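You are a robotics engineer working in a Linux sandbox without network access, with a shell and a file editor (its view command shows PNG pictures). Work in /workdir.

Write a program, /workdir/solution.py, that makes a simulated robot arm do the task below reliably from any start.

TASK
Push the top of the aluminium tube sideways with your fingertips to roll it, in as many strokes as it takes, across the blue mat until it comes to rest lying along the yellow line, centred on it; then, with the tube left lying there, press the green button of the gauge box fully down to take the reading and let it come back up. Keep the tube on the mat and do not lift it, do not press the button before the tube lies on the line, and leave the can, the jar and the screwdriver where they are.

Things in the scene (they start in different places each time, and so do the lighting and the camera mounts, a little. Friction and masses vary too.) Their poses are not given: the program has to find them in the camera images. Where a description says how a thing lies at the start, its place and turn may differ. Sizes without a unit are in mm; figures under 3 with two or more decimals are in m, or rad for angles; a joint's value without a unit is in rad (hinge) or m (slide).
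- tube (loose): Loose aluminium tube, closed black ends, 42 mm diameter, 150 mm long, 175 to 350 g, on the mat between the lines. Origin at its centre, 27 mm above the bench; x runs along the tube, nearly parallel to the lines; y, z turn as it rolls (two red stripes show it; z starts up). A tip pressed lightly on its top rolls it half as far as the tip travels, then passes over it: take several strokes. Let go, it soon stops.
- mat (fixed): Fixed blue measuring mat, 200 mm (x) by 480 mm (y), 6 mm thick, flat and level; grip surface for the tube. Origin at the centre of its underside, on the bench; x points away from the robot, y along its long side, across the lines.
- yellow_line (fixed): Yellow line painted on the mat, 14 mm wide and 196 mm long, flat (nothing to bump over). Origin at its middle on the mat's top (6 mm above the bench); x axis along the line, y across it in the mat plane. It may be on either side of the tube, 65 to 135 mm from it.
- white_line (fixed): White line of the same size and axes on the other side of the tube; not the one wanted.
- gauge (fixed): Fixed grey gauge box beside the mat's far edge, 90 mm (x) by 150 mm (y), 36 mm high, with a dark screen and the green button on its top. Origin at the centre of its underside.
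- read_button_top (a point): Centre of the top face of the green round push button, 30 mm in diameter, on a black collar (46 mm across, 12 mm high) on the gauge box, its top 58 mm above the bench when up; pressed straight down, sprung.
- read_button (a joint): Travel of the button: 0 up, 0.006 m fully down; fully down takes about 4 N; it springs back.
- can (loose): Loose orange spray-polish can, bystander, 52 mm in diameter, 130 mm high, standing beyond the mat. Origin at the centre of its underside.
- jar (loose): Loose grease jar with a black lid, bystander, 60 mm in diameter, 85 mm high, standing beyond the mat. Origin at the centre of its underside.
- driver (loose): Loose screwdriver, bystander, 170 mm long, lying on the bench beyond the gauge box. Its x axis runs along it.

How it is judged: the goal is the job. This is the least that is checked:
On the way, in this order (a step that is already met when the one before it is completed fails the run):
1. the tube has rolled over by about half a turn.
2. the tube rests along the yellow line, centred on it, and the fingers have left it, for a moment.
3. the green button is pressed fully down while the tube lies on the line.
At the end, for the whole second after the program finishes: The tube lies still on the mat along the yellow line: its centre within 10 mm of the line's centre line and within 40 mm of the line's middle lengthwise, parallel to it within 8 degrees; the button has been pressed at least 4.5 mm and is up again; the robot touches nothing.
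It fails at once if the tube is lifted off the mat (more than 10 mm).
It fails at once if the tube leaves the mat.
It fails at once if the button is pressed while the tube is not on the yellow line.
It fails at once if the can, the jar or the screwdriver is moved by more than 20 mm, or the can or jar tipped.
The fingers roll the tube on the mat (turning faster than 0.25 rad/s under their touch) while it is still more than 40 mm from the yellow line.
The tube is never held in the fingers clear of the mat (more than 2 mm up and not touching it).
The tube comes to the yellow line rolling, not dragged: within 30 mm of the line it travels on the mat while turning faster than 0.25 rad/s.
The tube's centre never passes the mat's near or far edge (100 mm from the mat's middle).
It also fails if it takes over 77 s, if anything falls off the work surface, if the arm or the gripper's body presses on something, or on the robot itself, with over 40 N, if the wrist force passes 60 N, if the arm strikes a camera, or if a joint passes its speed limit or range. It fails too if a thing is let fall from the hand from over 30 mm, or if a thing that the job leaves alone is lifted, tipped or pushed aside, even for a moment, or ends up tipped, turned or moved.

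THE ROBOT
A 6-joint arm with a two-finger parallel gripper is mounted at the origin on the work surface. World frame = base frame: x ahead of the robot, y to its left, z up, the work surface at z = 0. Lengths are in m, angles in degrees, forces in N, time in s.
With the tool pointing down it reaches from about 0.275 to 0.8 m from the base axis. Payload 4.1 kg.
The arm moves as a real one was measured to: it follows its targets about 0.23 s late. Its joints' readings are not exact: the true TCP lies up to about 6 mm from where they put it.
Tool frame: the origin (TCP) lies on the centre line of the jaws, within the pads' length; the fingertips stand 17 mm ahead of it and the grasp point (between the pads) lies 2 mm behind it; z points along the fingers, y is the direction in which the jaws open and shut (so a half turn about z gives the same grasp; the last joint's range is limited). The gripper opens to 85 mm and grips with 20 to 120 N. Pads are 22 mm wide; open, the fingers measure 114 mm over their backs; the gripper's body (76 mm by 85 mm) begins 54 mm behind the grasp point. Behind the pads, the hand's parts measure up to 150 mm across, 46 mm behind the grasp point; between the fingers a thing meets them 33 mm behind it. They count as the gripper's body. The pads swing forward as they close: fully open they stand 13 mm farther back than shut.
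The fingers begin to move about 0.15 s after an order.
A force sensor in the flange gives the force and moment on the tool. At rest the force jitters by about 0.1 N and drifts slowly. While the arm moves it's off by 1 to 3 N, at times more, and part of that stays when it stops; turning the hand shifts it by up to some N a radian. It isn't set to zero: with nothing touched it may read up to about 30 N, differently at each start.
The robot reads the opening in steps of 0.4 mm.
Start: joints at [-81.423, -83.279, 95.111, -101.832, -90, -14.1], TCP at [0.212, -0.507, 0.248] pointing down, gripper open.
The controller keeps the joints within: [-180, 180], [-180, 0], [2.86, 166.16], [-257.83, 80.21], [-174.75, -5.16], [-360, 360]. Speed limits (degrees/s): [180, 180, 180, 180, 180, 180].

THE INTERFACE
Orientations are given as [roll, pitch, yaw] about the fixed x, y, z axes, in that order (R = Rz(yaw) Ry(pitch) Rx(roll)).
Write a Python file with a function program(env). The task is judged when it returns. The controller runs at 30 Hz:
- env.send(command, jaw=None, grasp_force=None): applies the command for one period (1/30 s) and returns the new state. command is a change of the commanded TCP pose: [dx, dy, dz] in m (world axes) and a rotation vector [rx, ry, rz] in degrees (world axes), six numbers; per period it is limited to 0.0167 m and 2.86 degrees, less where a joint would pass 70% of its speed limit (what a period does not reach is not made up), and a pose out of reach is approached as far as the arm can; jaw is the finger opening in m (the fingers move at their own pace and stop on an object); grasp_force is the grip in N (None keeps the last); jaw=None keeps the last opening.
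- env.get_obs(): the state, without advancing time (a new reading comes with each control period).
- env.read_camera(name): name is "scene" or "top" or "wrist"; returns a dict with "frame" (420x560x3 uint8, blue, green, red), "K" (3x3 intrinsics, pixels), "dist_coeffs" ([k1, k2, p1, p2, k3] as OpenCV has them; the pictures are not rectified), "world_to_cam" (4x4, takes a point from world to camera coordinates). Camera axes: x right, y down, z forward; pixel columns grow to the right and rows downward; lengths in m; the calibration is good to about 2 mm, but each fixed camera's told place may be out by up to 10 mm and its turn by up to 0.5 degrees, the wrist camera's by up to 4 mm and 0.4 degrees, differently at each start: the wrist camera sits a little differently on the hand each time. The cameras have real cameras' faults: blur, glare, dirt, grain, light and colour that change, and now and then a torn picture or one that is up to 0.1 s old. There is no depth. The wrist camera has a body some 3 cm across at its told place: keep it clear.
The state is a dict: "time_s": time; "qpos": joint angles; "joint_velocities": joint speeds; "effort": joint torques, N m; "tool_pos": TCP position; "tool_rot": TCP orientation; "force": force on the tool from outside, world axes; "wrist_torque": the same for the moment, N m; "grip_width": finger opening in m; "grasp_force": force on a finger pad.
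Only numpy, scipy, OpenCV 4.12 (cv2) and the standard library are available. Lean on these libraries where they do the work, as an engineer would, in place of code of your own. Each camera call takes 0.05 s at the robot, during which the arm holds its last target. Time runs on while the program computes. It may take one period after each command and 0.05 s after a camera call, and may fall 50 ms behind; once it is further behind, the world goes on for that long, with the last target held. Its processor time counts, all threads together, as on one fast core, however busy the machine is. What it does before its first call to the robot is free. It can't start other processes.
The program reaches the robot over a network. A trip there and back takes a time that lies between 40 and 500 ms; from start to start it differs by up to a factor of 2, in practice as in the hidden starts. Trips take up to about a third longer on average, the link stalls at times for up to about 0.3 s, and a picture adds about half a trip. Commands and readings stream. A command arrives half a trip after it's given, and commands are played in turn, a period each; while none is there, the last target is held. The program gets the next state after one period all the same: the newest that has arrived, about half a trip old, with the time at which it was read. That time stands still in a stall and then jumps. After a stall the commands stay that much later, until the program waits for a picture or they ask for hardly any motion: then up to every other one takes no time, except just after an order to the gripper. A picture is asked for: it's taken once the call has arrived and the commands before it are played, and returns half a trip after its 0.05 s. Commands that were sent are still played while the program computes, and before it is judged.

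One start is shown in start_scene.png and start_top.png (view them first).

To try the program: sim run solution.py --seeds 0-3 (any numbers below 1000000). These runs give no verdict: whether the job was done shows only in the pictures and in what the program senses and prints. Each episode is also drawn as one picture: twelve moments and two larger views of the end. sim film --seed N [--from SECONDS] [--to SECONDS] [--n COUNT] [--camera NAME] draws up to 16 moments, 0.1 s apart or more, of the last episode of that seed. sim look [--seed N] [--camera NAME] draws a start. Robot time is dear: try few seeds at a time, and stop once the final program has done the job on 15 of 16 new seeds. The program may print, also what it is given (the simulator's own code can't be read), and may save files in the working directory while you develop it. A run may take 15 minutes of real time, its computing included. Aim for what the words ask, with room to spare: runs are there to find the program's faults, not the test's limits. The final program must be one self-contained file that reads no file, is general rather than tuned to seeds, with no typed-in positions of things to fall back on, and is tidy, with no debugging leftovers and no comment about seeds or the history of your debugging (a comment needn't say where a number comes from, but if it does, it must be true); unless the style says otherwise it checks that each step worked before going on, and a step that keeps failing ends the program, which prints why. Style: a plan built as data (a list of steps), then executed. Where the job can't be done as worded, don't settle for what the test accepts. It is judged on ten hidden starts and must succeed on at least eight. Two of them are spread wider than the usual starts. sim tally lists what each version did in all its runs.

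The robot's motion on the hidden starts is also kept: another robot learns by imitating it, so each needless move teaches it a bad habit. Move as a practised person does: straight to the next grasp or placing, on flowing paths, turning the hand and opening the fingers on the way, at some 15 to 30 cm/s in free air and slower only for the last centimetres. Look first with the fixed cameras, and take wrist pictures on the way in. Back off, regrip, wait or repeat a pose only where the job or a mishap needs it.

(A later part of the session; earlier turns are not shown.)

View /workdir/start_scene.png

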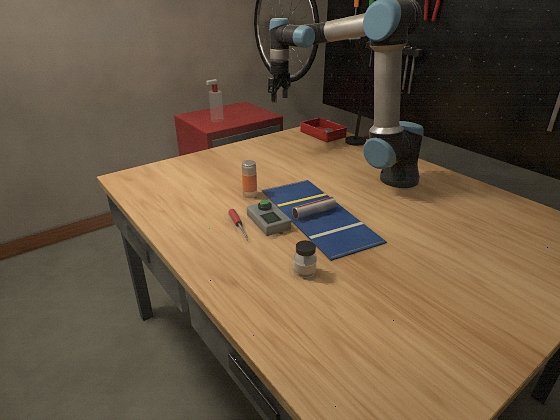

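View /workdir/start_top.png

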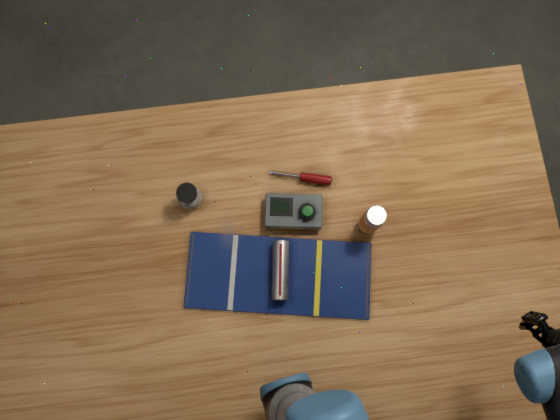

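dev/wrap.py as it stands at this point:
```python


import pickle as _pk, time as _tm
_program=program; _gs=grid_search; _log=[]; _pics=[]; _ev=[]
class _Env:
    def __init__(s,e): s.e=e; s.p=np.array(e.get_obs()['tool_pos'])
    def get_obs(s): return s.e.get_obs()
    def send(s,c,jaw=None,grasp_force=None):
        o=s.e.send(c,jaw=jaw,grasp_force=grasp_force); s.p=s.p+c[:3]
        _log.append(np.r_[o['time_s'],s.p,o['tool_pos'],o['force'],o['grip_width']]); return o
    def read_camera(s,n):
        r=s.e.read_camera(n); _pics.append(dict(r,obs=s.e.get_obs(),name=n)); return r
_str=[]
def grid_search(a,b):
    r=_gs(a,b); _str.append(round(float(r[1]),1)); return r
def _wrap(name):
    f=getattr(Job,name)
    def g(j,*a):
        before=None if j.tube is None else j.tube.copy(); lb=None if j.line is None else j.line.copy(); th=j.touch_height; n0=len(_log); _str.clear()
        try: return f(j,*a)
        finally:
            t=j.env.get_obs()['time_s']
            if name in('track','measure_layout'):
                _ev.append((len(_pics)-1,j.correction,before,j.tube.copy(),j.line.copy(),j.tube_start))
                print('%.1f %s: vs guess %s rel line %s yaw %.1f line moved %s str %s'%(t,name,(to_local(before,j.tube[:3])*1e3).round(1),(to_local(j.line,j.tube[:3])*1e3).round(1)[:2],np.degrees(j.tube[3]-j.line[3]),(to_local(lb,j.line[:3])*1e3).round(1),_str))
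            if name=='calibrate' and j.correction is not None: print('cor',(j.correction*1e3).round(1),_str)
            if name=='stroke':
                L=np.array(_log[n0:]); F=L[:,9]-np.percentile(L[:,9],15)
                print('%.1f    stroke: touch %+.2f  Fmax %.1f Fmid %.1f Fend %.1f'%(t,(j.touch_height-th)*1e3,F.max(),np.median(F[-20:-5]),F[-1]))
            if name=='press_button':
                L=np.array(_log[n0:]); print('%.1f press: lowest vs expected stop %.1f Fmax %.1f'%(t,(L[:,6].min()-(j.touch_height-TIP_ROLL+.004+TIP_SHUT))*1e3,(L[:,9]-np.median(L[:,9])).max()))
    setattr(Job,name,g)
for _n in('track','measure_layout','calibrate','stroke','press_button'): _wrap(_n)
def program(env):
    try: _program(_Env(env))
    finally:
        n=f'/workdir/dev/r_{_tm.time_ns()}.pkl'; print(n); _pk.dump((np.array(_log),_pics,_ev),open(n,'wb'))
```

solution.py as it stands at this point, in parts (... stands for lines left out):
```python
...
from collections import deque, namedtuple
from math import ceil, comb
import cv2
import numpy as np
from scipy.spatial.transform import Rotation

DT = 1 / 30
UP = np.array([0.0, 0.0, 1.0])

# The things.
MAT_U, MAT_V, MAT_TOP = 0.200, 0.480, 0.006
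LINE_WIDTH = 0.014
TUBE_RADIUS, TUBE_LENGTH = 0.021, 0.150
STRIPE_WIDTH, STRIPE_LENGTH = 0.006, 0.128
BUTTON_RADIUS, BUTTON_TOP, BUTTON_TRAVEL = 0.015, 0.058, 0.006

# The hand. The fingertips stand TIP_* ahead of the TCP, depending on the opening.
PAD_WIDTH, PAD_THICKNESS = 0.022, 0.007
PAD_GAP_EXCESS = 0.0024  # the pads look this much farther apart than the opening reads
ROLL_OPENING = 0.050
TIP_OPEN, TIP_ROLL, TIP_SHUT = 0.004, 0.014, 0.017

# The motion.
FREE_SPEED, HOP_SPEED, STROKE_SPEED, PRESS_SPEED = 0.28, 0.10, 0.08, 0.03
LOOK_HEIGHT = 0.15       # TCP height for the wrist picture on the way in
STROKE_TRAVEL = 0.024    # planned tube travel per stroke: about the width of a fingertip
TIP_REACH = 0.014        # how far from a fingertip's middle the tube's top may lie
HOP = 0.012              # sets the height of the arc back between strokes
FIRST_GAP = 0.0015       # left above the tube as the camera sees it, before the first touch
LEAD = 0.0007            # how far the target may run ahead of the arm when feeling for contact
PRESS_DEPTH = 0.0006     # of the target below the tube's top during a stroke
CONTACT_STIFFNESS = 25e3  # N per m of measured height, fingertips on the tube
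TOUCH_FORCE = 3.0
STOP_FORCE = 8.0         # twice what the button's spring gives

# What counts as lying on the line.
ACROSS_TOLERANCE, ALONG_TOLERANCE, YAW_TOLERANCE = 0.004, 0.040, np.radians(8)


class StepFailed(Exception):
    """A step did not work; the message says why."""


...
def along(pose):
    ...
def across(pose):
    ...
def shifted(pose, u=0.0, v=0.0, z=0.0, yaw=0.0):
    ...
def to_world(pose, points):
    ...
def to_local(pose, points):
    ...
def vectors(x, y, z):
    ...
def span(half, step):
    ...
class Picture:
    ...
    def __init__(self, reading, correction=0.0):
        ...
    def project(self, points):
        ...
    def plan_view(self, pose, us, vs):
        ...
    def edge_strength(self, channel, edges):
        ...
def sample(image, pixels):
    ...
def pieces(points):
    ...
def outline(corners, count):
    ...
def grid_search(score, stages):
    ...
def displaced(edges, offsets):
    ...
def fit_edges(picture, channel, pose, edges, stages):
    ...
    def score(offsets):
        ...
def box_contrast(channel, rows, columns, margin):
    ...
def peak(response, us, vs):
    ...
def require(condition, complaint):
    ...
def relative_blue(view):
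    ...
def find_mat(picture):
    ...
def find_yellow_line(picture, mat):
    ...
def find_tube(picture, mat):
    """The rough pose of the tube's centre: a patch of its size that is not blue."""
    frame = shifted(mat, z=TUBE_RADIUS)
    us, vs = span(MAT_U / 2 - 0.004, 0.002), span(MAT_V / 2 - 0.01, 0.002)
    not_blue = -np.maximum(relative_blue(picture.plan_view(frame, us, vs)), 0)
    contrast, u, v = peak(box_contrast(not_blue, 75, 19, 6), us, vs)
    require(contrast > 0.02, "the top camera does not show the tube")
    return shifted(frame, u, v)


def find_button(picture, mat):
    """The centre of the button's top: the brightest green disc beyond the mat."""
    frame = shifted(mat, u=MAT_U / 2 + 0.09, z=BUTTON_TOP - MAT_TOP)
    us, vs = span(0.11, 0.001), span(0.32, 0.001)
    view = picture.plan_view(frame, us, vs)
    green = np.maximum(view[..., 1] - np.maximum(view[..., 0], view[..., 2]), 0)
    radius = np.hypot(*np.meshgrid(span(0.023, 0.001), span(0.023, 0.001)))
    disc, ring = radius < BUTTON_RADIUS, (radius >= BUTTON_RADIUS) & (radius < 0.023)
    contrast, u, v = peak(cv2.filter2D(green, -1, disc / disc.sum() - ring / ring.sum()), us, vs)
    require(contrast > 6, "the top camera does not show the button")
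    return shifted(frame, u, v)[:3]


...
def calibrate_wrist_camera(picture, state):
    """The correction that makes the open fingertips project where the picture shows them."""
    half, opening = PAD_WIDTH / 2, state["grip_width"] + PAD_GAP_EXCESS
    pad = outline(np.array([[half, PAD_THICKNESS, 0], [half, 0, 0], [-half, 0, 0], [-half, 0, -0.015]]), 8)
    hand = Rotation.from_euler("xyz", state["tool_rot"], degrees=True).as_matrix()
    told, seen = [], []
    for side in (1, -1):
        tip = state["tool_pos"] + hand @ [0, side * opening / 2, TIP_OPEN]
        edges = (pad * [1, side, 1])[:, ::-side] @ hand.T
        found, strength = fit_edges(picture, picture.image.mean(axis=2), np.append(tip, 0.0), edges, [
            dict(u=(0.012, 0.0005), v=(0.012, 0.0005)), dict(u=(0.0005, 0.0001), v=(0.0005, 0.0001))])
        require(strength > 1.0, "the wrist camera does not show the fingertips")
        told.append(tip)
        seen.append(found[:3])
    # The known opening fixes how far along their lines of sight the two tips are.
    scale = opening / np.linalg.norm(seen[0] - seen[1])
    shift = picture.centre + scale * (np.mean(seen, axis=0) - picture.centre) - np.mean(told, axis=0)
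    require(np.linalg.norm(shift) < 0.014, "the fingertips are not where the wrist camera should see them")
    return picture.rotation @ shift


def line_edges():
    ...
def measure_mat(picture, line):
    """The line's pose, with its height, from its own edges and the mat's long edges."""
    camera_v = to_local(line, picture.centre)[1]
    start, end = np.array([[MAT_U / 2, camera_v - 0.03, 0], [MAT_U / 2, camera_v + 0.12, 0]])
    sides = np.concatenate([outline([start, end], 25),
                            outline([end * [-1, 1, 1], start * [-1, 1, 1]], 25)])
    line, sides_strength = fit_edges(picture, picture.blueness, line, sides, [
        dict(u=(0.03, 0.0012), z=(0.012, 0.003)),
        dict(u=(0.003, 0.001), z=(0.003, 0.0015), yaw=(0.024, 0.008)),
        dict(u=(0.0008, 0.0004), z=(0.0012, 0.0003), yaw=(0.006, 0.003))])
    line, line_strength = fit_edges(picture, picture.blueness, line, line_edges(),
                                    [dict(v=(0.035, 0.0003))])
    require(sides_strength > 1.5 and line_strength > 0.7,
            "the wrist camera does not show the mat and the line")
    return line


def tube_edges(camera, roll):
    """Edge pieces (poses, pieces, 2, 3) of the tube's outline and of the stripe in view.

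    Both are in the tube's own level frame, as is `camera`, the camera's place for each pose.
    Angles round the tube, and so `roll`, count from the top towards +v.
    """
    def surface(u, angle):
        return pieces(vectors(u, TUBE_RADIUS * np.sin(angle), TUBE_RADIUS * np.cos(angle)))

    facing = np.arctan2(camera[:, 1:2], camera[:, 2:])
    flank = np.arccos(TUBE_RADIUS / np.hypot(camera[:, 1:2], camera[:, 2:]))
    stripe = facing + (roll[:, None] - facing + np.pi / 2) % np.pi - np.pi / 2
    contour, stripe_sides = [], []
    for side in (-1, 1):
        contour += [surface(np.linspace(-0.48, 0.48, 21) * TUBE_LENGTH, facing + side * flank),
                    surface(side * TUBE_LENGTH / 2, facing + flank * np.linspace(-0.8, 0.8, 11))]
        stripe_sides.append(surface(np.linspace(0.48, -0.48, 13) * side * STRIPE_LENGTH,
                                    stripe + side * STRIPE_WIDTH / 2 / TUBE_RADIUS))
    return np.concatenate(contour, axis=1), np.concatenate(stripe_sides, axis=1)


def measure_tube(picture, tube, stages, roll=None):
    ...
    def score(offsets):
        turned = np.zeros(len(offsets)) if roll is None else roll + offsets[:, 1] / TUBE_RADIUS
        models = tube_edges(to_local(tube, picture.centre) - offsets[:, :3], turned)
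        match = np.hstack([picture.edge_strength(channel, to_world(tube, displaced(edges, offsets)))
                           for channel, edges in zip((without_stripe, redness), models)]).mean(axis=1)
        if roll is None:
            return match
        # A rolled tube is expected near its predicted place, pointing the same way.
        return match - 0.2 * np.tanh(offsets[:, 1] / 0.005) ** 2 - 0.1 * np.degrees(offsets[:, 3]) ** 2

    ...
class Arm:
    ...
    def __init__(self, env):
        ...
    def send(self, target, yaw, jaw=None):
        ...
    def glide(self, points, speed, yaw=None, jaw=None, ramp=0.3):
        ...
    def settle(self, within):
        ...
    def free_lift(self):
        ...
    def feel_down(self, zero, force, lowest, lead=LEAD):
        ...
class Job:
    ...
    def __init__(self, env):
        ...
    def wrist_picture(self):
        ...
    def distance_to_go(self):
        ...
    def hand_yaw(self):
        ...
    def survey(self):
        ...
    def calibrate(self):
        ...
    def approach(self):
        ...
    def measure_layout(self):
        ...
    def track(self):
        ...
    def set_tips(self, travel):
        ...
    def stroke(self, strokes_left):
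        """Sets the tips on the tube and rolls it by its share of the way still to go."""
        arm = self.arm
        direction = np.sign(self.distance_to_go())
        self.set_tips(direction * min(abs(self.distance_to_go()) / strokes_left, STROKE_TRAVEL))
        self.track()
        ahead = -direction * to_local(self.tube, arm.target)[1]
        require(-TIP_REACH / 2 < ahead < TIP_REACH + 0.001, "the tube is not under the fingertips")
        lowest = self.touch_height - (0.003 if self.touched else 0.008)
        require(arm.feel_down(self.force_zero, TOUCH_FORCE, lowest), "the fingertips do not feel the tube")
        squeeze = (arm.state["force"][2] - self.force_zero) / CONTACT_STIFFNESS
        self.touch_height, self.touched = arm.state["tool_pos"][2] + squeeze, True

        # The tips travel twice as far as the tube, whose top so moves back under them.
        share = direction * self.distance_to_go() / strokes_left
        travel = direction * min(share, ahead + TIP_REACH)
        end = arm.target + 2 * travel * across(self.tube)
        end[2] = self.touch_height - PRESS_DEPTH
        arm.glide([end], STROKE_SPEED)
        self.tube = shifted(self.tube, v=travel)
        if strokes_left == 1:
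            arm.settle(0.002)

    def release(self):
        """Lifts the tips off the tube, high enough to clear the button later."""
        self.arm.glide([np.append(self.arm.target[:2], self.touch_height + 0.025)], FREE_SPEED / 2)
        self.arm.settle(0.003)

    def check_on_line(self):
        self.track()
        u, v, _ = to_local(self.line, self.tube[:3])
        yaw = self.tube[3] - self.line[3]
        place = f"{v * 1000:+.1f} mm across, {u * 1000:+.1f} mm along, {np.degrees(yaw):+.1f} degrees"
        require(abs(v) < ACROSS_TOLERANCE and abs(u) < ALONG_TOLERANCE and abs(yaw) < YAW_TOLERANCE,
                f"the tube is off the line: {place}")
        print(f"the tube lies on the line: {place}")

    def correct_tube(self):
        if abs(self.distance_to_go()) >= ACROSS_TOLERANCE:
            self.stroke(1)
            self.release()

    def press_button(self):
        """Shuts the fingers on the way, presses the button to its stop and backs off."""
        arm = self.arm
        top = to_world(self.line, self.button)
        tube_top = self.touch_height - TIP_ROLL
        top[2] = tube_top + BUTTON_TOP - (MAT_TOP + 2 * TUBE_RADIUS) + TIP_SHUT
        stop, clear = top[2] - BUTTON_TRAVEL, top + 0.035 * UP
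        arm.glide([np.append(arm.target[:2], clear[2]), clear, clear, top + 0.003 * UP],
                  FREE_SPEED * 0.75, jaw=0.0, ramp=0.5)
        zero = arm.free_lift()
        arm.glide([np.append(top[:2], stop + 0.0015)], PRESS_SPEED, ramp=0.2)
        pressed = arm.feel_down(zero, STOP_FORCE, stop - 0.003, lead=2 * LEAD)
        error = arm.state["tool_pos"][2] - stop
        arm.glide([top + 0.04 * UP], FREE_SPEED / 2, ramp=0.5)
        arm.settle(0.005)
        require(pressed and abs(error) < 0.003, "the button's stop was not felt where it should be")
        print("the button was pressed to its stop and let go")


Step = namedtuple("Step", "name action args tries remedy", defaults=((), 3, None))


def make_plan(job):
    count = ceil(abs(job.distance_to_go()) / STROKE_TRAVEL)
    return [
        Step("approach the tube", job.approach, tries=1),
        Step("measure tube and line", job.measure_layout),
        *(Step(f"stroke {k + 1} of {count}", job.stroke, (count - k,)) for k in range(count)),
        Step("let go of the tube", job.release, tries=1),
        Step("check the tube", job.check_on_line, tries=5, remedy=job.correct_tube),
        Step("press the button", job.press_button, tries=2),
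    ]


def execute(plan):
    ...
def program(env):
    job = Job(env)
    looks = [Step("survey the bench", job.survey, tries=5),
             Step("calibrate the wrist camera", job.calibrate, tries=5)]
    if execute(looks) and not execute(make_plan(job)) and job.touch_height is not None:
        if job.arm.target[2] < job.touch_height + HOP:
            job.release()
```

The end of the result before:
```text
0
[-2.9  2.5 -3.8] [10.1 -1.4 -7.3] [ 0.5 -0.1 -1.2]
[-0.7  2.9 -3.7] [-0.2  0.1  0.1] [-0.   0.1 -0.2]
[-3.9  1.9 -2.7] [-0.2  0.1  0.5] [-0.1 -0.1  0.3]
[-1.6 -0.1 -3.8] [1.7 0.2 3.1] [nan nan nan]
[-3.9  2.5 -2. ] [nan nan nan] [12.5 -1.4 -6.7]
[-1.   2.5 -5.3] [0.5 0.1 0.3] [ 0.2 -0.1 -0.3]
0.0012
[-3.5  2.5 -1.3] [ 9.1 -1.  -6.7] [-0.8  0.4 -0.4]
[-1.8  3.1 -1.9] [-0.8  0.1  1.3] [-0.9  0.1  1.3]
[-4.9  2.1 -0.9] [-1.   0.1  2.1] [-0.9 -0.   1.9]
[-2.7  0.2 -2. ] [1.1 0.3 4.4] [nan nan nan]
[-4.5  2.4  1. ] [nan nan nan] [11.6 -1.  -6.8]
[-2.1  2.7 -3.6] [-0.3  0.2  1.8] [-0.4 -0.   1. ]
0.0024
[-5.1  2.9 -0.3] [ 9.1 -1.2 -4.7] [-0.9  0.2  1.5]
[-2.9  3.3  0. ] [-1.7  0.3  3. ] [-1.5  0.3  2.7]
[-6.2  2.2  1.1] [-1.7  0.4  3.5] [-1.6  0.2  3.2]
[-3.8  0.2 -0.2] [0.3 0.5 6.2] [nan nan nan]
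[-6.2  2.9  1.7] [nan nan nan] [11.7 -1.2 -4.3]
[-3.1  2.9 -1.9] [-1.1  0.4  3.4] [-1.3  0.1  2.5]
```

```bash
cd /workdir; python3 - <<'E'
s=open('solution.py').read()
def rep(a,b):
    global s
    assert s.count(a)==1,a
    s=s.replace(a,b)
rep("PAD_GAP_EXCESS = 0.0024  # the pads look this much farther apart than the opening reads\n","PAD_SETBACK = 0.002      # of a pad's outline in the wrist picture from where its tip bears\n")
rep('state["grip_width"] + PAD_GAP_EXCESS\n','state["grip_width"]\n')
rep("hand @ [0, side * opening / 2, TIP_OPEN]","hand @ [-PAD_SETBACK, side * opening / 2, TIP_OPEN]")
rep("LINE_WIDTH = 0.014\n","MAT_FACE = 0.197         # the width of the mat's blue top as the wrist camera sees it\nLINE_WIDTH = 0.014\n")
rep("np.array([[MAT_U / 2, camera_v - 0.03, 0], [MAT_U / 2, camera_v + 0.12, 0]])","np.array([[MAT_FACE / 2, camera_v - 0.03, 0], [MAT_FACE / 2, camera_v + 0.12, 0]])")
rep("STRIPE_WIDTH, STRIPE_LENGTH = 0.006, 0.128","STRIPE_WIDTH, STRIPE_LENGTH, STRIPE_RADIUS = 0.006, 0.128, 0.0217")
rep("""    def surface(u, angle):
        return pieces(vectors(u, TUBE_RADIUS * np.sin(angle), TUBE_RADIUS * np.cos(angle)))""","""    def surface(u, angle, radius=TUBE_RADIUS):
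        return pieces(vectors(u, radius * np.sin(angle), radius * np.cos(angle)))""")
rep("stripe + side * STRIPE_WIDTH / 2 / TUBE_RADIUS))","stripe + side * STRIPE_WIDTH / 2 / STRIPE_RADIUS, STRIPE_RADIUS))")
rep("STROKE_TRAVEL = 0.024 ","STROKE_TRAVEL = 0.022 ")
rep("TIP_REACH = 0.014 ","TIP_REACH = 0.013 ")
rep("TIP_REACH + 0.001","TIP_REACH + 0.002")
rep("FIRST_GAP = 0.0015 ","FIRST_GAP = 0.0007 ")
rep("LEAD = 0.0007 ","LEAD = 0.0006 ")
rep("PRESS_DEPTH = 0.0006","PRESS_DEPTH = 0.0004")
rep("= 0.004, 0.040, np","= 0.005, 0.040, np")
rep("""        end = arm.target + 2 * travel * across(self.tube)
        end[2] = self.touch_height - PRESS_DEPTH
        arm.glide([end], STROKE_SPEED)""","""        start = np.append(arm.target[:2], self.touch_height - PRESS_DEPTH)
        arm.glide([start, start + 2 * travel * across(self.tube)], STROKE_SPEED)""")
rep("TIP_SHUT = 0.004, 0.014, 0.017","TIP_SHUT = 0.004, 0.014, 0.018")
rep("stop + 0.0015)]","stop + 0.0005)]")
rep("lead=2 * LEAD","lead=2.5 * LEAD")
rep("require(np.linalg.norm(shift) < 0.014,","require(np.abs(shift).max() < 0.010,")
rep('''

Step = namedtuple''','''
    def refind_button(self):
        self.button = to_local(self.line, find_button(self.wrist_picture(), self.line))


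Step = namedtuple''')
rep("job.press_button, tries=2)","job.press_button, remedy=job.refind_button)")
rep('"the top camera does not show the button"','"the picture does not show the button"')
open('solution.py','w').write(s)
s=open('dev/wrap.py').read()
s=s.replace("            if name=='press_button':\n","            if name=='press_button':\n                b=j.button.copy(); j.refind_button(); print('button by wrist - by top',((j.button-b)*1e3).round(1))\n")
open('dev/wrap.py','w').write(s)
E
cat > dev/an3.py <<'E'
import sys,pickle,glob;sys.path.insert(0,'.')
import solution as S, numpy as np, cv2
np.set_printoptions(suppress=True,precision=1,linewidth=220)
gs=S.grid_search; last=[0]
def g(a,b):
    r=gs(a,b); last[0]=r[1]; return r
S.grid_search=g
for f in sorted(glob.glob('dev/r_*'))[-int(sys.argv[1]):]:
    L,P,ev=pickle.load(open(f,'rb')); print(f)
    for i,(k,cor,before,t,l,t0) in enumerate(ev[1:]):
        p=S.Picture(P[k],cor); out=[]
        for d in (0,-.022,-.01,-.005,.005,.01,.022):
            gu=S.shifted(t,v=d)
            try: e=S.to_local(t,S.measure_tube(p,gu,[dict(v=(0.03, 0.0007), yaw=(0.03, 0.015))],S.to_local(t0,gu[:3])[1]/.021)[:3])[1]*1e3
            except S.StepFailed: e=np.nan
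            out.append('%5.1f(%.1f)'%(e,last[0]))
        print(*out, '<<<' if any(not abs(float(o[:5]))<3.5 for o in out) else '')
E
OMP_NUM_THREADS=1 python3 dev/an3.py 6
mkdir -p dev/looks; for s in $(seq 100 147); do f=$(sim look --seed $s --camera top | sed 's/picture: //'); mv $f dev/looks/$s.png; done; cp dev/top/* dev/looks/
cat > dev/an4.py <<'E'
import sys,pickle,glob;sys.path.insert(0,'.')
import solution as S, numpy as np, cv2
r=pickle.load(open(glob.glob('dev/g_*')[0],'rb'))['top'][0]; ims=[]
for f in sorted(glob.glob('dev/looks/*')):
    im=cv2.imread(f); p=S.Picture(dict(r,frame=im)); c=(280,240)
    try:
        mat=S.find_mat(p); c=p.project(mat[None,:3])[0]; l=S.find_yellow_line(p,mat); t=S.find_tube(p,mat); b=S.find_button(p,mat)
        for q,col in((l[:3],(255,0,255)),(t[:3],(0,255,0)),(b,(0,0,255))): cv2.circle(im,tuple(np.int32(p.project(q[None])[0].round())),3,col,-1)
    except S.StepFailed as e: print(f,e)
    ims.append(cv2.getRectSubPix(im,(230,170),(float(c[0]),float(c[1])-25)))
while len(ims)%8: ims.append(ims[0]*0)
cv2.imwrite('dev/m.png',np.vstack([np.hstack(ims[i:i+8]) for i in range(0,len(ims),8)]))
E
python3 dev/an4.py
```

View /workdir/dev/m.png

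```text
dev/r_1799221328903692980.pkl
 -0.3(2.6)  -0.3(2.4)  -0.2(2.5)  -0.1(2.5)  -0.2(2.6)  -0.2(2.5)  -0.1(2.4) 
  0.3(2.6)   0.4(2.3)   0.2(2.5)   0.3(2.5)   0.4(2.4)   0.2(2.5)   0.3(2.4) 
  1.4(1.3)   1.4(1.2)   1.2(1.1)   1.3(1.2)   1.2(1.3)   0.8(1.1)   1.3(1.2) 
  0.0(3.0)   0.0(2.8)   0.1(2.8)  -0.1(2.8)   0.1(2.8)  -0.1(2.7)   0.0(2.8) 
  0.3(2.9)   0.4(2.7)   0.2(2.6)   0.3(2.8)   0.4(2.8)   0.2(2.6)   0.3(2.7) 
dev/r_1799221335048749523.pkl
 -0.3(1.2)  -0.3(1.0)  -0.2(1.1)  -0.1(1.1)  -0.2(1.2)  -0.2(1.1)  -0.1(1.1) 
  0.7(0.6) -16.7(0.4)   0.8(0.4)   0.6(0.5)   0.8(0.5)  40.1(0.5)  40.2(0.5) <<<
 -1.0(0.5)  -1.0(0.4)  -0.9(0.4)  -1.1(0.5)  -0.9(0.4)  28.9(0.4)  29.0(0.4) <<<
  0.3(0.9)   0.1(0.8)   0.2(0.8)   0.2(0.9)   0.1(0.9)   0.2(0.8)   0.3(0.7) 
 -0.3(0.8) -22.4(0.6)  -0.2(0.6)  -0.4(0.7)  -0.2(0.7)  -0.4(0.6)  -0.3(0.6) <<<
 -0.7(1.6)  -0.6(1.4)  -0.6(1.4)  -0.5(1.5)  -0.6(1.5)  -0.5(1.4)  -0.7(1.4) 
  0.3(1.3)   0.4(1.1)   0.2(1.0)   0.3(1.2)   0.4(1.2)   0.2(1.0)   0.3(1.1) 
dev/r_1799221441837412138.pkl
 -0.3(1.7)  -0.3(1.5)  -0.2(1.5)  -0.1(1.5)  -0.2(1.6)  31.0(1.1)  -0.1(1.4) <<<
  0.3(1.2)   0.1(1.0)   0.2(1.0)   0.2(1.1)   0.1(1.0)   0.2(1.0)   0.3(1.0) 
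 -0.4(1.1)  -0.6(0.9)  -0.5(0.9)  -0.5(1.0)  -0.6(1.0)  -0.5(0.9)  -0.4(0.9) 
  0.0(1.3)   0.0(1.1)   0.1(1.1)  -0.1(1.1)   0.1(1.2)  -0.1(1.0)   0.0(1.1) 
  0.4(1.1)   0.4(0.9)   0.5(0.9)   0.3(0.9)   0.4(1.0)   0.5(0.9)   0.3(0.9) 
dev/r_1799221443430952383.pkl
 -0.3(1.3)  -0.3(1.1)  -0.2(1.1)  -0.1(1.2)  -0.2(1.2)  -0.2(1.1)  -0.1(1.1) 
  0.3(2.0)   0.4(1.6)   0.4(1.6)   0.2(2.0)   0.4(1.7)   0.2(2.0)   0.3(1.8) 
  0.0(2.2)   0.1(2.0)   0.2(2.0)   0.2(2.1)   0.1(2.1)   0.2(2.0)   0.0(2.0) 
  0.0(1.2)   0.0(1.0)   0.1(1.0)  -0.1(1.0)   0.1(1.0)  -0.1(1.0)   0.0(1.0) 
 -2.1(1.6)  -2.1(1.4)  -2.3(1.4)  -2.2(1.6)  -2.3(1.4)  -2.2(1.5)  -2.2(1.5) 
dev/r_1799221448325009187.pkl
  0.0(1.2)   0.0(1.0)  -0.2(1.0)  -0.1(1.1)  -0.2(1.0)  -0.1(1.0)  -0.1(1.0) 
 -0.4(1.5)  -0.3(1.3)  -0.5(1.2)  -0.5(1.3)  -0.3(1.4)  -0.5(1.2)  -0.4(1.3) 
  0.4(1.8)   0.4(1.6)   0.5(1.5)   0.3(1.6)   0.4(1.7)   0.5(1.5)   0.3(1.6) 
 -0.3(1.0)  -0.3(0.8)  -0.2(0.9)  -0.1(0.9)  -0.2(1.0)  -0.2(0.9)  -0.1(0.9) 
 -0.7(0.8)  -0.7(0.6)  -0.9(0.7)  -0.8(0.8)  -0.9(0.7)  -0.9(0.6)  -0.8(0.6) 
  0.3(1.2)   0.4(1.0)   0.2(1.0)  -1.5(1.0)   0.4(1.1)   0.2(1.0)   0.3(1.0) 
  0.0(2.4)   0.0(2.2)   0.1(2.1)  -0.1(2.2)   0.1(2.2)  -0.1(2.1)   0.0(2.2) 
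dev/r_1799221448549272397.pkl
 -0.3(1.5)  -0.3(1.3)  -0.2(1.3)  -0.1(1.3)  -0.2(1.3)  -0.2(1.3)  -0.1(1.2) 
  0.4(0.8)   0.4(0.6)   0.5(0.6)   0.3(0.6)   0.4(0.7)   0.5(0.6)   0.3(0.6) 
  0.3(1.7)   0.1(1.4)   0.2(1.6)   0.3(1.5)   0.4(1.5)   0.2(1.6)   0.3(1.5) 
 -0.3(1.2)  -0.3(1.0)  -0.2(1.0)  -0.1(1.1)  -0.2(1.1)  -0.2(1.0)  -0.1(1.0) 
  0.3(1.2)   0.4(1.1)   0.5(1.1)   0.3(1.1)   0.4(1.1)   0.5(1.1)   0.3(1.0) 
  0.7(1.5)   0.7(1.3)   0.5(1.3)   0.6(1.4)   0.5(1.3)   0.6(1.3)   0.7(1.3) 
  0.7(2.4)   0.7(2.2)   0.5(2.2)   0.6(2.3)   0.5(2.3)   0.6(2.2)   0.6(2.2)
```

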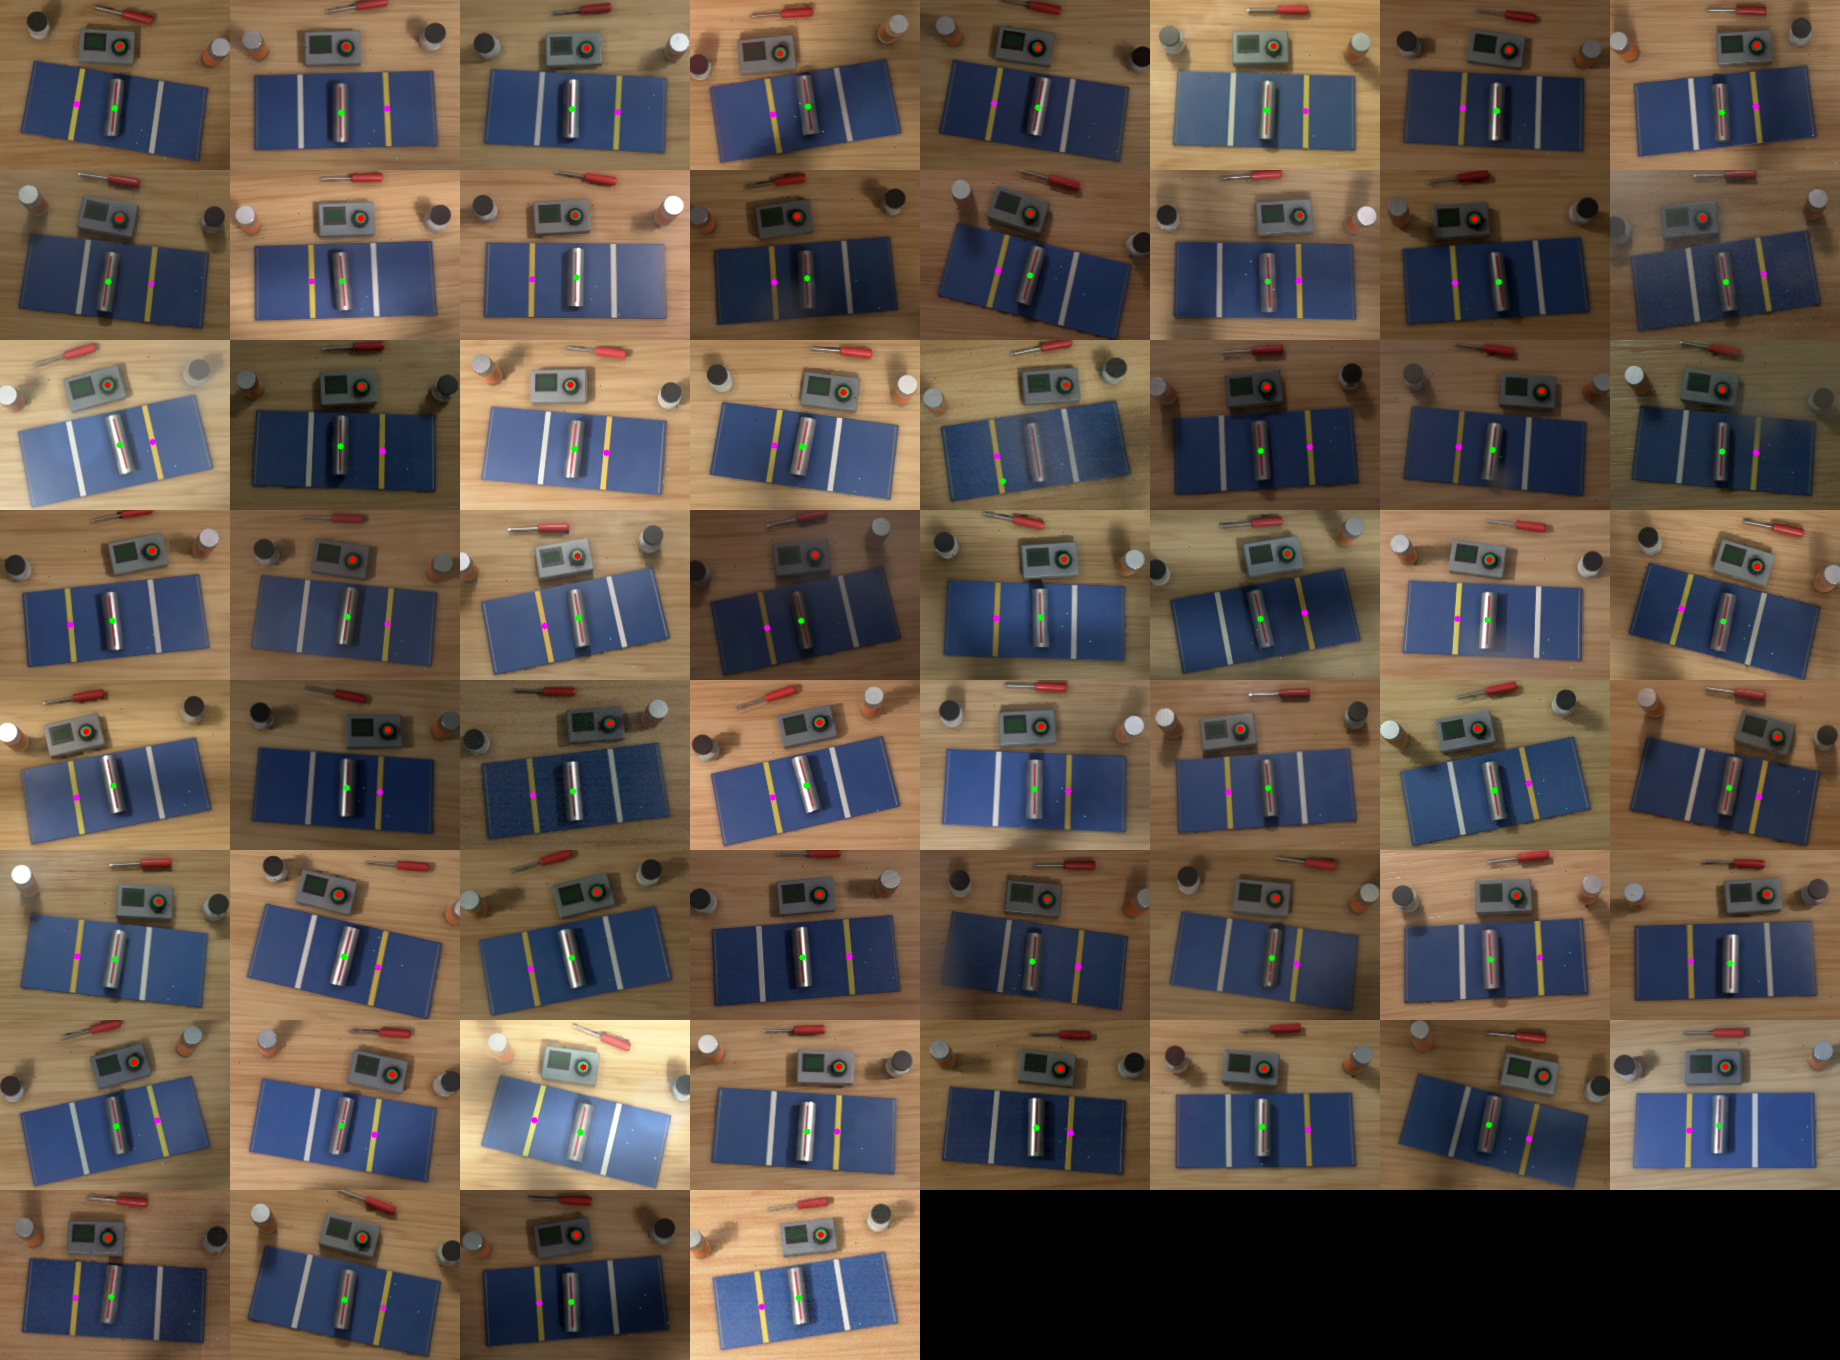

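```bash
cd /workdir; python3 - <<'E'
s=open('solution.py').read()
def rep(a,b):
    global s
    assert s.count(a)==1,a
    s=s.replace(a,b)
rep("""    contrast, u, v = peak(box_contrast(not_blue, 75, 19, 6), us, vs)
""","""    without_lines = cv2.morphologyEx(not_blue, cv2.MORPH_OPEN, np.ones((1, 11), np.uint8))
    middle = np.abs(us) < 0.035
    contrast, u, v = peak(box_contrast(without_lines, 75, 19, 6)[middle], us[middle], vs)
""")
rep("require(contrast > 0.02,","require(contrast > 0.01,")
rep("0.2 * np.tanh(offsets[:, 1] / 0.005) ** 2","25 * np.abs(offsets[:, 1])")
rep("[dict(v=(0.03, 0.0007), yaw=(0.03, 0.015))]","[dict(v=(0.025, 0.0005), yaw=(0.012, 0.012))]")
rep('''    if execute(looks) and not execute(make_plan(job)) and job.touch_height is not None:
        if job.arm.target[2] < job.touch_height + HOP:
            job.release()
''','''    if not (execute(looks) and execute(make_plan(job))):
        execute([Step("stand clear", job.stand_clear, tries=1)])
''')
rep('''    def check_on_line(self):''','''    def stand_clear(self):
        """Takes the tips off the tube if a failed step has left them there."""
        if self.touch_height is not None and self.arm.target[2] < self.touch_height + HOP:
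            self.release()

    def check_on_line(self):''')
rep('''    def correct_tube(self):
''','''    def correct_tube(self):
        """One more stroke, if the tube has come to rest short of the line or beyond it."""
''')
rep('''    def refind_button(self):
''','''    def refind_button(self):
        """Looks for the button from just above it, after a press that missed."""
''')
open('solution.py','w').write(s)
s=open('dev/an3.py').read().replace("v=(0.03, 0.0007), yaw=(0.03, 0.015)","v=(0.025, 0.0005), yaw=(0.012, 0.012)");open('dev/an3.py','w').write(s)
s=open('dev/an4.py').read().replace("        for q,col","        print(np.round(S.to_local(l,t[:3])[:2]*1e3),end=' ')\n        for q,col");open('dev/an4.py','w').write(s)
E
OMP_NUM_THREADS=1 python3 dev/an3.py 6 | grep '<<<'; python3 dev/an4.py; echo; cat solution.py dev/wrap.py > dev/t.py; sim run dev/t.py --seeds 120,111,115,127 | grep -v drawn
```

```text
  0.5(0.6) -16.8(0.3) -16.5(0.3)   0.5(0.4)   0.8(0.5)   0.8(0.4)   nan(0.3) <<<
 -1.0(0.5) -18.5(0.3)  -1.0(0.3)  -1.0(0.5)  -1.0(0.4)   nan(0.3)  29.0(0.4) <<<
 -0.3(0.8) -22.5(0.6)  -0.3(0.6)  -0.3(0.7)  -0.3(0.7)  -0.3(0.6)  25.2(0.5) <<<
 -0.3(1.7)  -0.3(1.2)  -0.3(1.5)  -0.3(1.6)  -0.3(1.6)  -0.3(1.4)  31.0(1.1) <<<
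  0.3(1.2) -32.0(0.7)   0.3(0.9)   0.3(1.1)   0.3(1.1)   0.3(0.9)   0.3(0.6) <<<
 -2.3(1.5)  -2.3(1.1)  -2.3(1.4)  -2.3(1.5)  -2.3(1.4)  -2.3(1.2)  29.0(1.1) <<<
 -0.3(1.0)  -0.3(0.5)  -0.3(0.8)  -0.3(0.9)  -0.3(0.9)  -0.3(0.8)  29.7(0.7) <<<
 -0.7(0.8)   nan(0.3)  -1.0(0.6)  -1.0(0.7)  -0.7(0.7)  -0.7(0.5)   nan(0.2) <<<
  0.5(0.7) -22.0(0.3)   0.5(0.5)   0.5(0.6)   0.5(0.6)   0.5(0.5)  20.8(0.3) <<<
[   2. -101.] [-10. 123.] [ -0. 120.] [  6. -90.] [   6. -118.] [ -4. 103.] [ -6. -89.] [-8. 91.] [ -8. 109.] [ -6. -78.] [   4. -116.] [  0. -88.] [  6. -85.] [-6. 83.] [  -8. -114.] [ -8. 101.] [ 8. 87.] [  8. 109.] [ 0. 83.] [  6. -76.] [ -6. -99.] [ -2. 127.] [ -6. -87.] [-8. 89.] [  -4. -110.] [  6. 108.] [  0. -93.] [  0. -92.] [   4. -115.] [  4. 121.] [ -4. -82.] [  -8. -116.] [  10. -101.] [ 4. 87.] [  -4. -104.] [  8. -93.] [-0. 90.] [  -0. -107.] [-4. 93.] [ 8. 78.] [   0. -103.] [ 6. 93.] [   4. -109.] [  6. 122.] [ -8. 122.] [ 4. 68.] [  0. 127.] [ -12. -102.] [  6. 112.] [ 6. 89.] [  -4. -126.] [-6. 81.] [ 4. 90.] [  4. 122.] [  6. 111.] [  8. -81.] [  6. -94.] [  0. 101.] [ -6. -84.] [   6. -100.] 
seed 120: ran (19.63 s, 0.06 s of it while the program computed)
  peaks (forces smoothed over 0.04 s; joint_speed as a share of its limit): {'wrist_N': 19.86, 'joint_speed': 0.26}
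  printed:
    cor [-0.7 -1.2 -2.3] [5.4, 5.8]
    3.0 measure_layout: vs guess [-0.9  8.5  2.7] rel line [ -8.1 -98.8] yaw 0.0 line moved [1.2 9.3 2.7] str [5.9, 3.7, 3.3]
    4.4 track: vs guess [-0.   0.3  0. ] rel line [ -8.1 -98.5] yaw 0.2 line moved [0. 0. 0.] str [1.8]
    5.7    stroke: touch +0.38  Fmax 9.6 Fmid 8.2 Fend 8.4
    6.7 track: vs guess [-0. -1.  0.] rel line [ -8.2 -79.2] yaw 0.5 line moved [-0.  -0.6  0. ] str [1.9, 1.5]
    7.5    stroke: touch +0.12  Fmax 8.5 Fmid 7.1 Fend 6.7
    8.5 track: vs guess [0. 1. 0.] rel line [ -8.3 -60.4] yaw 0.0 line moved [-0.  2.  0.] str [2.1, 1.9]
    9.5    stroke: touch -0.13  Fmax 8.7 Fmid 7.8 Fend 8.2
    10.4 track: vs guess [ 0.7 -1.   0. ] rel line [ -7.6 -35.7] yaw 0.7 line moved [ 0.  -5.6  0. ] str [1.8, 1.0]
    11.2    stroke: touch +0.18  Fmax 8.3 Fmid 7.2 Fend 4.9
    12.1 track: vs guess [-0.  -0.3  0. ] rel line [ -7.9 -18.1] yaw 0.7 line moved [0. 0. 0.] str [1.9]
    13.4    stroke: touch +0.01  Fmax 7.8 Fmid 5.0 Fend 2.6
    14.3 track: vs guess [-0.  1.  0.] rel line [-8.1  1. ] yaw 0.2 line moved [0. 0. 0.] str [2.2]
    the tube lies on the line: +1.0 mm across, -8.1 mm along, +0.2 degrees
    the button was pressed to its stop and let go
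    button by wrist - by top [1. 2. 0.]
    18.2 press: lowest vs expected stop 0.1 Fmax 17.7
    /workdir/dev/r_1799221908667119967.pkl
seed 111: ran (19.49 s, 0.06 s of it while the program computed)
  peaks (forces smoothed over 0.04 s; joint_speed as a share of its limit): {'wrist_N': 18.49, 'joint_speed': 0.26}
  printed:
    cor [ 2.1  0.9 -3.2] [4.2, 4.0]
    3.4 measure_layout: vs guess [-0.9 11.7  3.3] rel line [ -2.2 -86.5] yaw -1.1 line moved [ 1.6 10.2  3.3] str [4.4, 3.1, 2.7]
    4.7 track: vs guess [-0.7  0.5  0. ] rel line [ -2.9 -86.8] yaw -0.9 line moved [0.  0.8 0. ] str [1.2, 1.0]
    6.0    stroke: touch +0.42  Fmax 7.3 Fmid 6.0 Fend 4.9
    7.0 track: vs guess [-0.7 -1.   0. ] rel line [ -3.3 -70.8] yaw -0.9 line moved [-0.   0.4  0. ] str [0.9, 1.7]
    7.8    stroke: touch +0.06  Fmax 6.8 Fmid 5.8 Fend 4.1
    8.8 track: vs guess [-0.  1.  0.] rel line [ -3.  -52.3] yaw -1.1 line moved [-0.   0.2  0. ] str [3.1, 1.5]
    9.7    stroke: touch -0.06  Fmax 7.3 Fmid 6.4 Fend 5.1
    10.6 track: vs guess [ 0. -1.  0.] rel line [ -2.7 -35.9] yaw -0.7 line moved [0. 0. 0.] str [1.9]
    11.5    stroke: touch +0.11  Fmax 6.0 Fmid 5.4 Fend 3.7
    12.4 track: vs guess [0. 0. 0.] rel line [ -2.5 -17.9] yaw -0.9 line moved [0. 0. 0.] str [1.1]
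    13.6    stroke: touch -0.04  Fmax 6.8 Fmid 5.3 Fend 3.7
    14.4 track: vs guess [ 0.7 -1.   0. ] rel line [-1.5 -1. ] yaw -1.1 line moved [0. 0. 0.] str [2.0]
    the tube lies on the line: -1.0 mm across, -1.5 mm along, -1.1 degrees
    the button was pressed to its stop and let go
    button by wrist - by top [-0. -3.  0.]
    18.0 press: lowest vs expected stop -0.1 Fmax 16.0
    /workdir/dev/r_1799221908255391096.pkl
seed 115: ran (22.02 s, 0.07 s of it while the program computed)
  peaks (forces smoothed over 0.04 s; joint_speed as a share of its limit): {'wrist_N': 18.47, 'joint_speed': 0.26}
  printed:
    cor [ 0.7 -3.6  0.9] [4.2, 4.9]
    3.9 measure_layout: vs guess [ 3.5 -1.1  3.9] rel line [ -9.4 100.5] yaw 1.1 line moved [ 5.4 -0.6  3.9] str [3.7, 5.5, 3.3]
    5.4 track: vs guess [-0.7  0.5  0. ] rel line [-10.1 101. ] yaw 1.1 line moved [0. 0. 0.] str [2.1]
    7.2    stroke: touch -0.30  Fmax 8.6 Fmid 7.2 Fend 6.9
    8.3 track: vs guess [-0.   0.5  0. ] rel line [-9.7 80.5] yaw 0.9 line moved [-0.   0.8  0. ] str [2.5, 4.0]
    9.2    stroke: touch -0.02  Fmax 8.7 Fmid 6.4 Fend 6.9
    10.3 track: vs guess [ 0.7 -0.2  0. ] rel line [-8.7 60.4] yaw 0.9 line moved [ 0.  -0.2  0. ] str [2.0, 3.9]
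    11.2    stroke: touch +0.05  Fmax 7.2 Fmid 6.5 Fend 6.4
    12.2 track: vs guess [0.  1.2 0. ] rel line [-8.4 41.5] yaw 0.9 line moved [0. 0. 0.] str [1.9, 4.3]
    13.1    stroke: touch +0.12  Fmax 6.9 Fmid 6.2 Fend 5.4
    14.2 track: vs guess [0.  0.7 0. ] rel line [-8.1 21.4] yaw 0.9 line moved [0. 0. 0.] str [2.2]
    15.6    stroke: touch -0.11  Fmax 9.0 Fmid 6.8 Fend 3.6
    16.6 track: vs guess [0.7 0.8 0. ] rel line [-7.   0.8] yaw 0.9 line moved [0. 0. 0.] str [2.8]
    the tube lies on the line: +0.8 mm across, -7.0 mm along, +0.9 degrees
    the button was pressed to its stop and let go
    button by wrist - by top [ 1. -2.  0.]
    20.5 press: lowest vs expected stop 0.1 Fmax 16.4
    /workdir/dev/r_1799221912017126961.pkl
seed 127: ran (20.39 s, 0.07 s of it while the program computed)
  peaks (forces smoothed over 0.04 s; joint_speed as a share of its limit): {'wrist_N': 17.21, 'joint_speed': 0.24}
  printed:
    cor [-0.2 -0.4 -0.4] [3.5, 5.2]
    3.4 measure_layout: vs guess [-4.8 -6.7  3.9] rel line [ -2.1 -93.5] yaw 0.9 line moved [-3.7 -7.2  3.9] str [4.1, 3.0, 3.0]
    4.7 track: vs guess [-0.7  0.3  0. ] rel line [ -2.8 -93.2] yaw 0.9 line moved [0. 0. 0.] str [1.2]
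    6.3    stroke: touch -0.09  Fmax 7.1 Fmid 6.0 Fend 4.9
    7.2 track: vs guess [-0.7 -1.3  0. ] rel line [ -3.8 -76.3] yaw 1.5 line moved [0.  0.4 0. ] str [1.0, 1.6]
    8.2    stroke: touch -0.04  Fmax 6.6 Fmid 5.9 Fend 3.4
    9.2 track: vs guess [-0.   1.5  0. ] rel line [ -4.3 -56.3] yaw 1.1 line moved [0.  0.6 0. ] str [1.5, 1.7]
    10.2    stroke: touch -0.12  Fmax 7.4 Fmid 6.4 Fend 4.5
    11.2 track: vs guess [ 0.  -0.8  0. ] rel line [ -4.7 -38.3] yaw 0.9 line moved [0. 0. 0.] str [1.8]
    12.0    stroke: touch +0.17  Fmax 6.9 Fmid 6.1 Fend 5.2
    13.0 track: vs guess [-0.  -0.5  0. ] rel line [ -4.9 -19.7] yaw 0.9 line moved [0. 0. 0.] str [1.4]
    14.3    stroke: touch -0.09  Fmax 7.7 Fmid 6.0 Fend 2.1
    15.2 track: vs guess [0.7 1.5 0. ] rel line [-4.6  1.5] yaw 0.6 line moved [0. 0. 0.] str [1.9]
    the tube lies on the line: +1.5 mm across, -4.6 mm along, +0.6 degrees
    the button was pressed to its stop and let go
    button by wrist - by top [-2. -2.  0.]
    18.9 press: lowest vs expected stop 0.1 Fmax 15.1
    /workdir/dev/r_1799221909542296633.pkl
4 run
```

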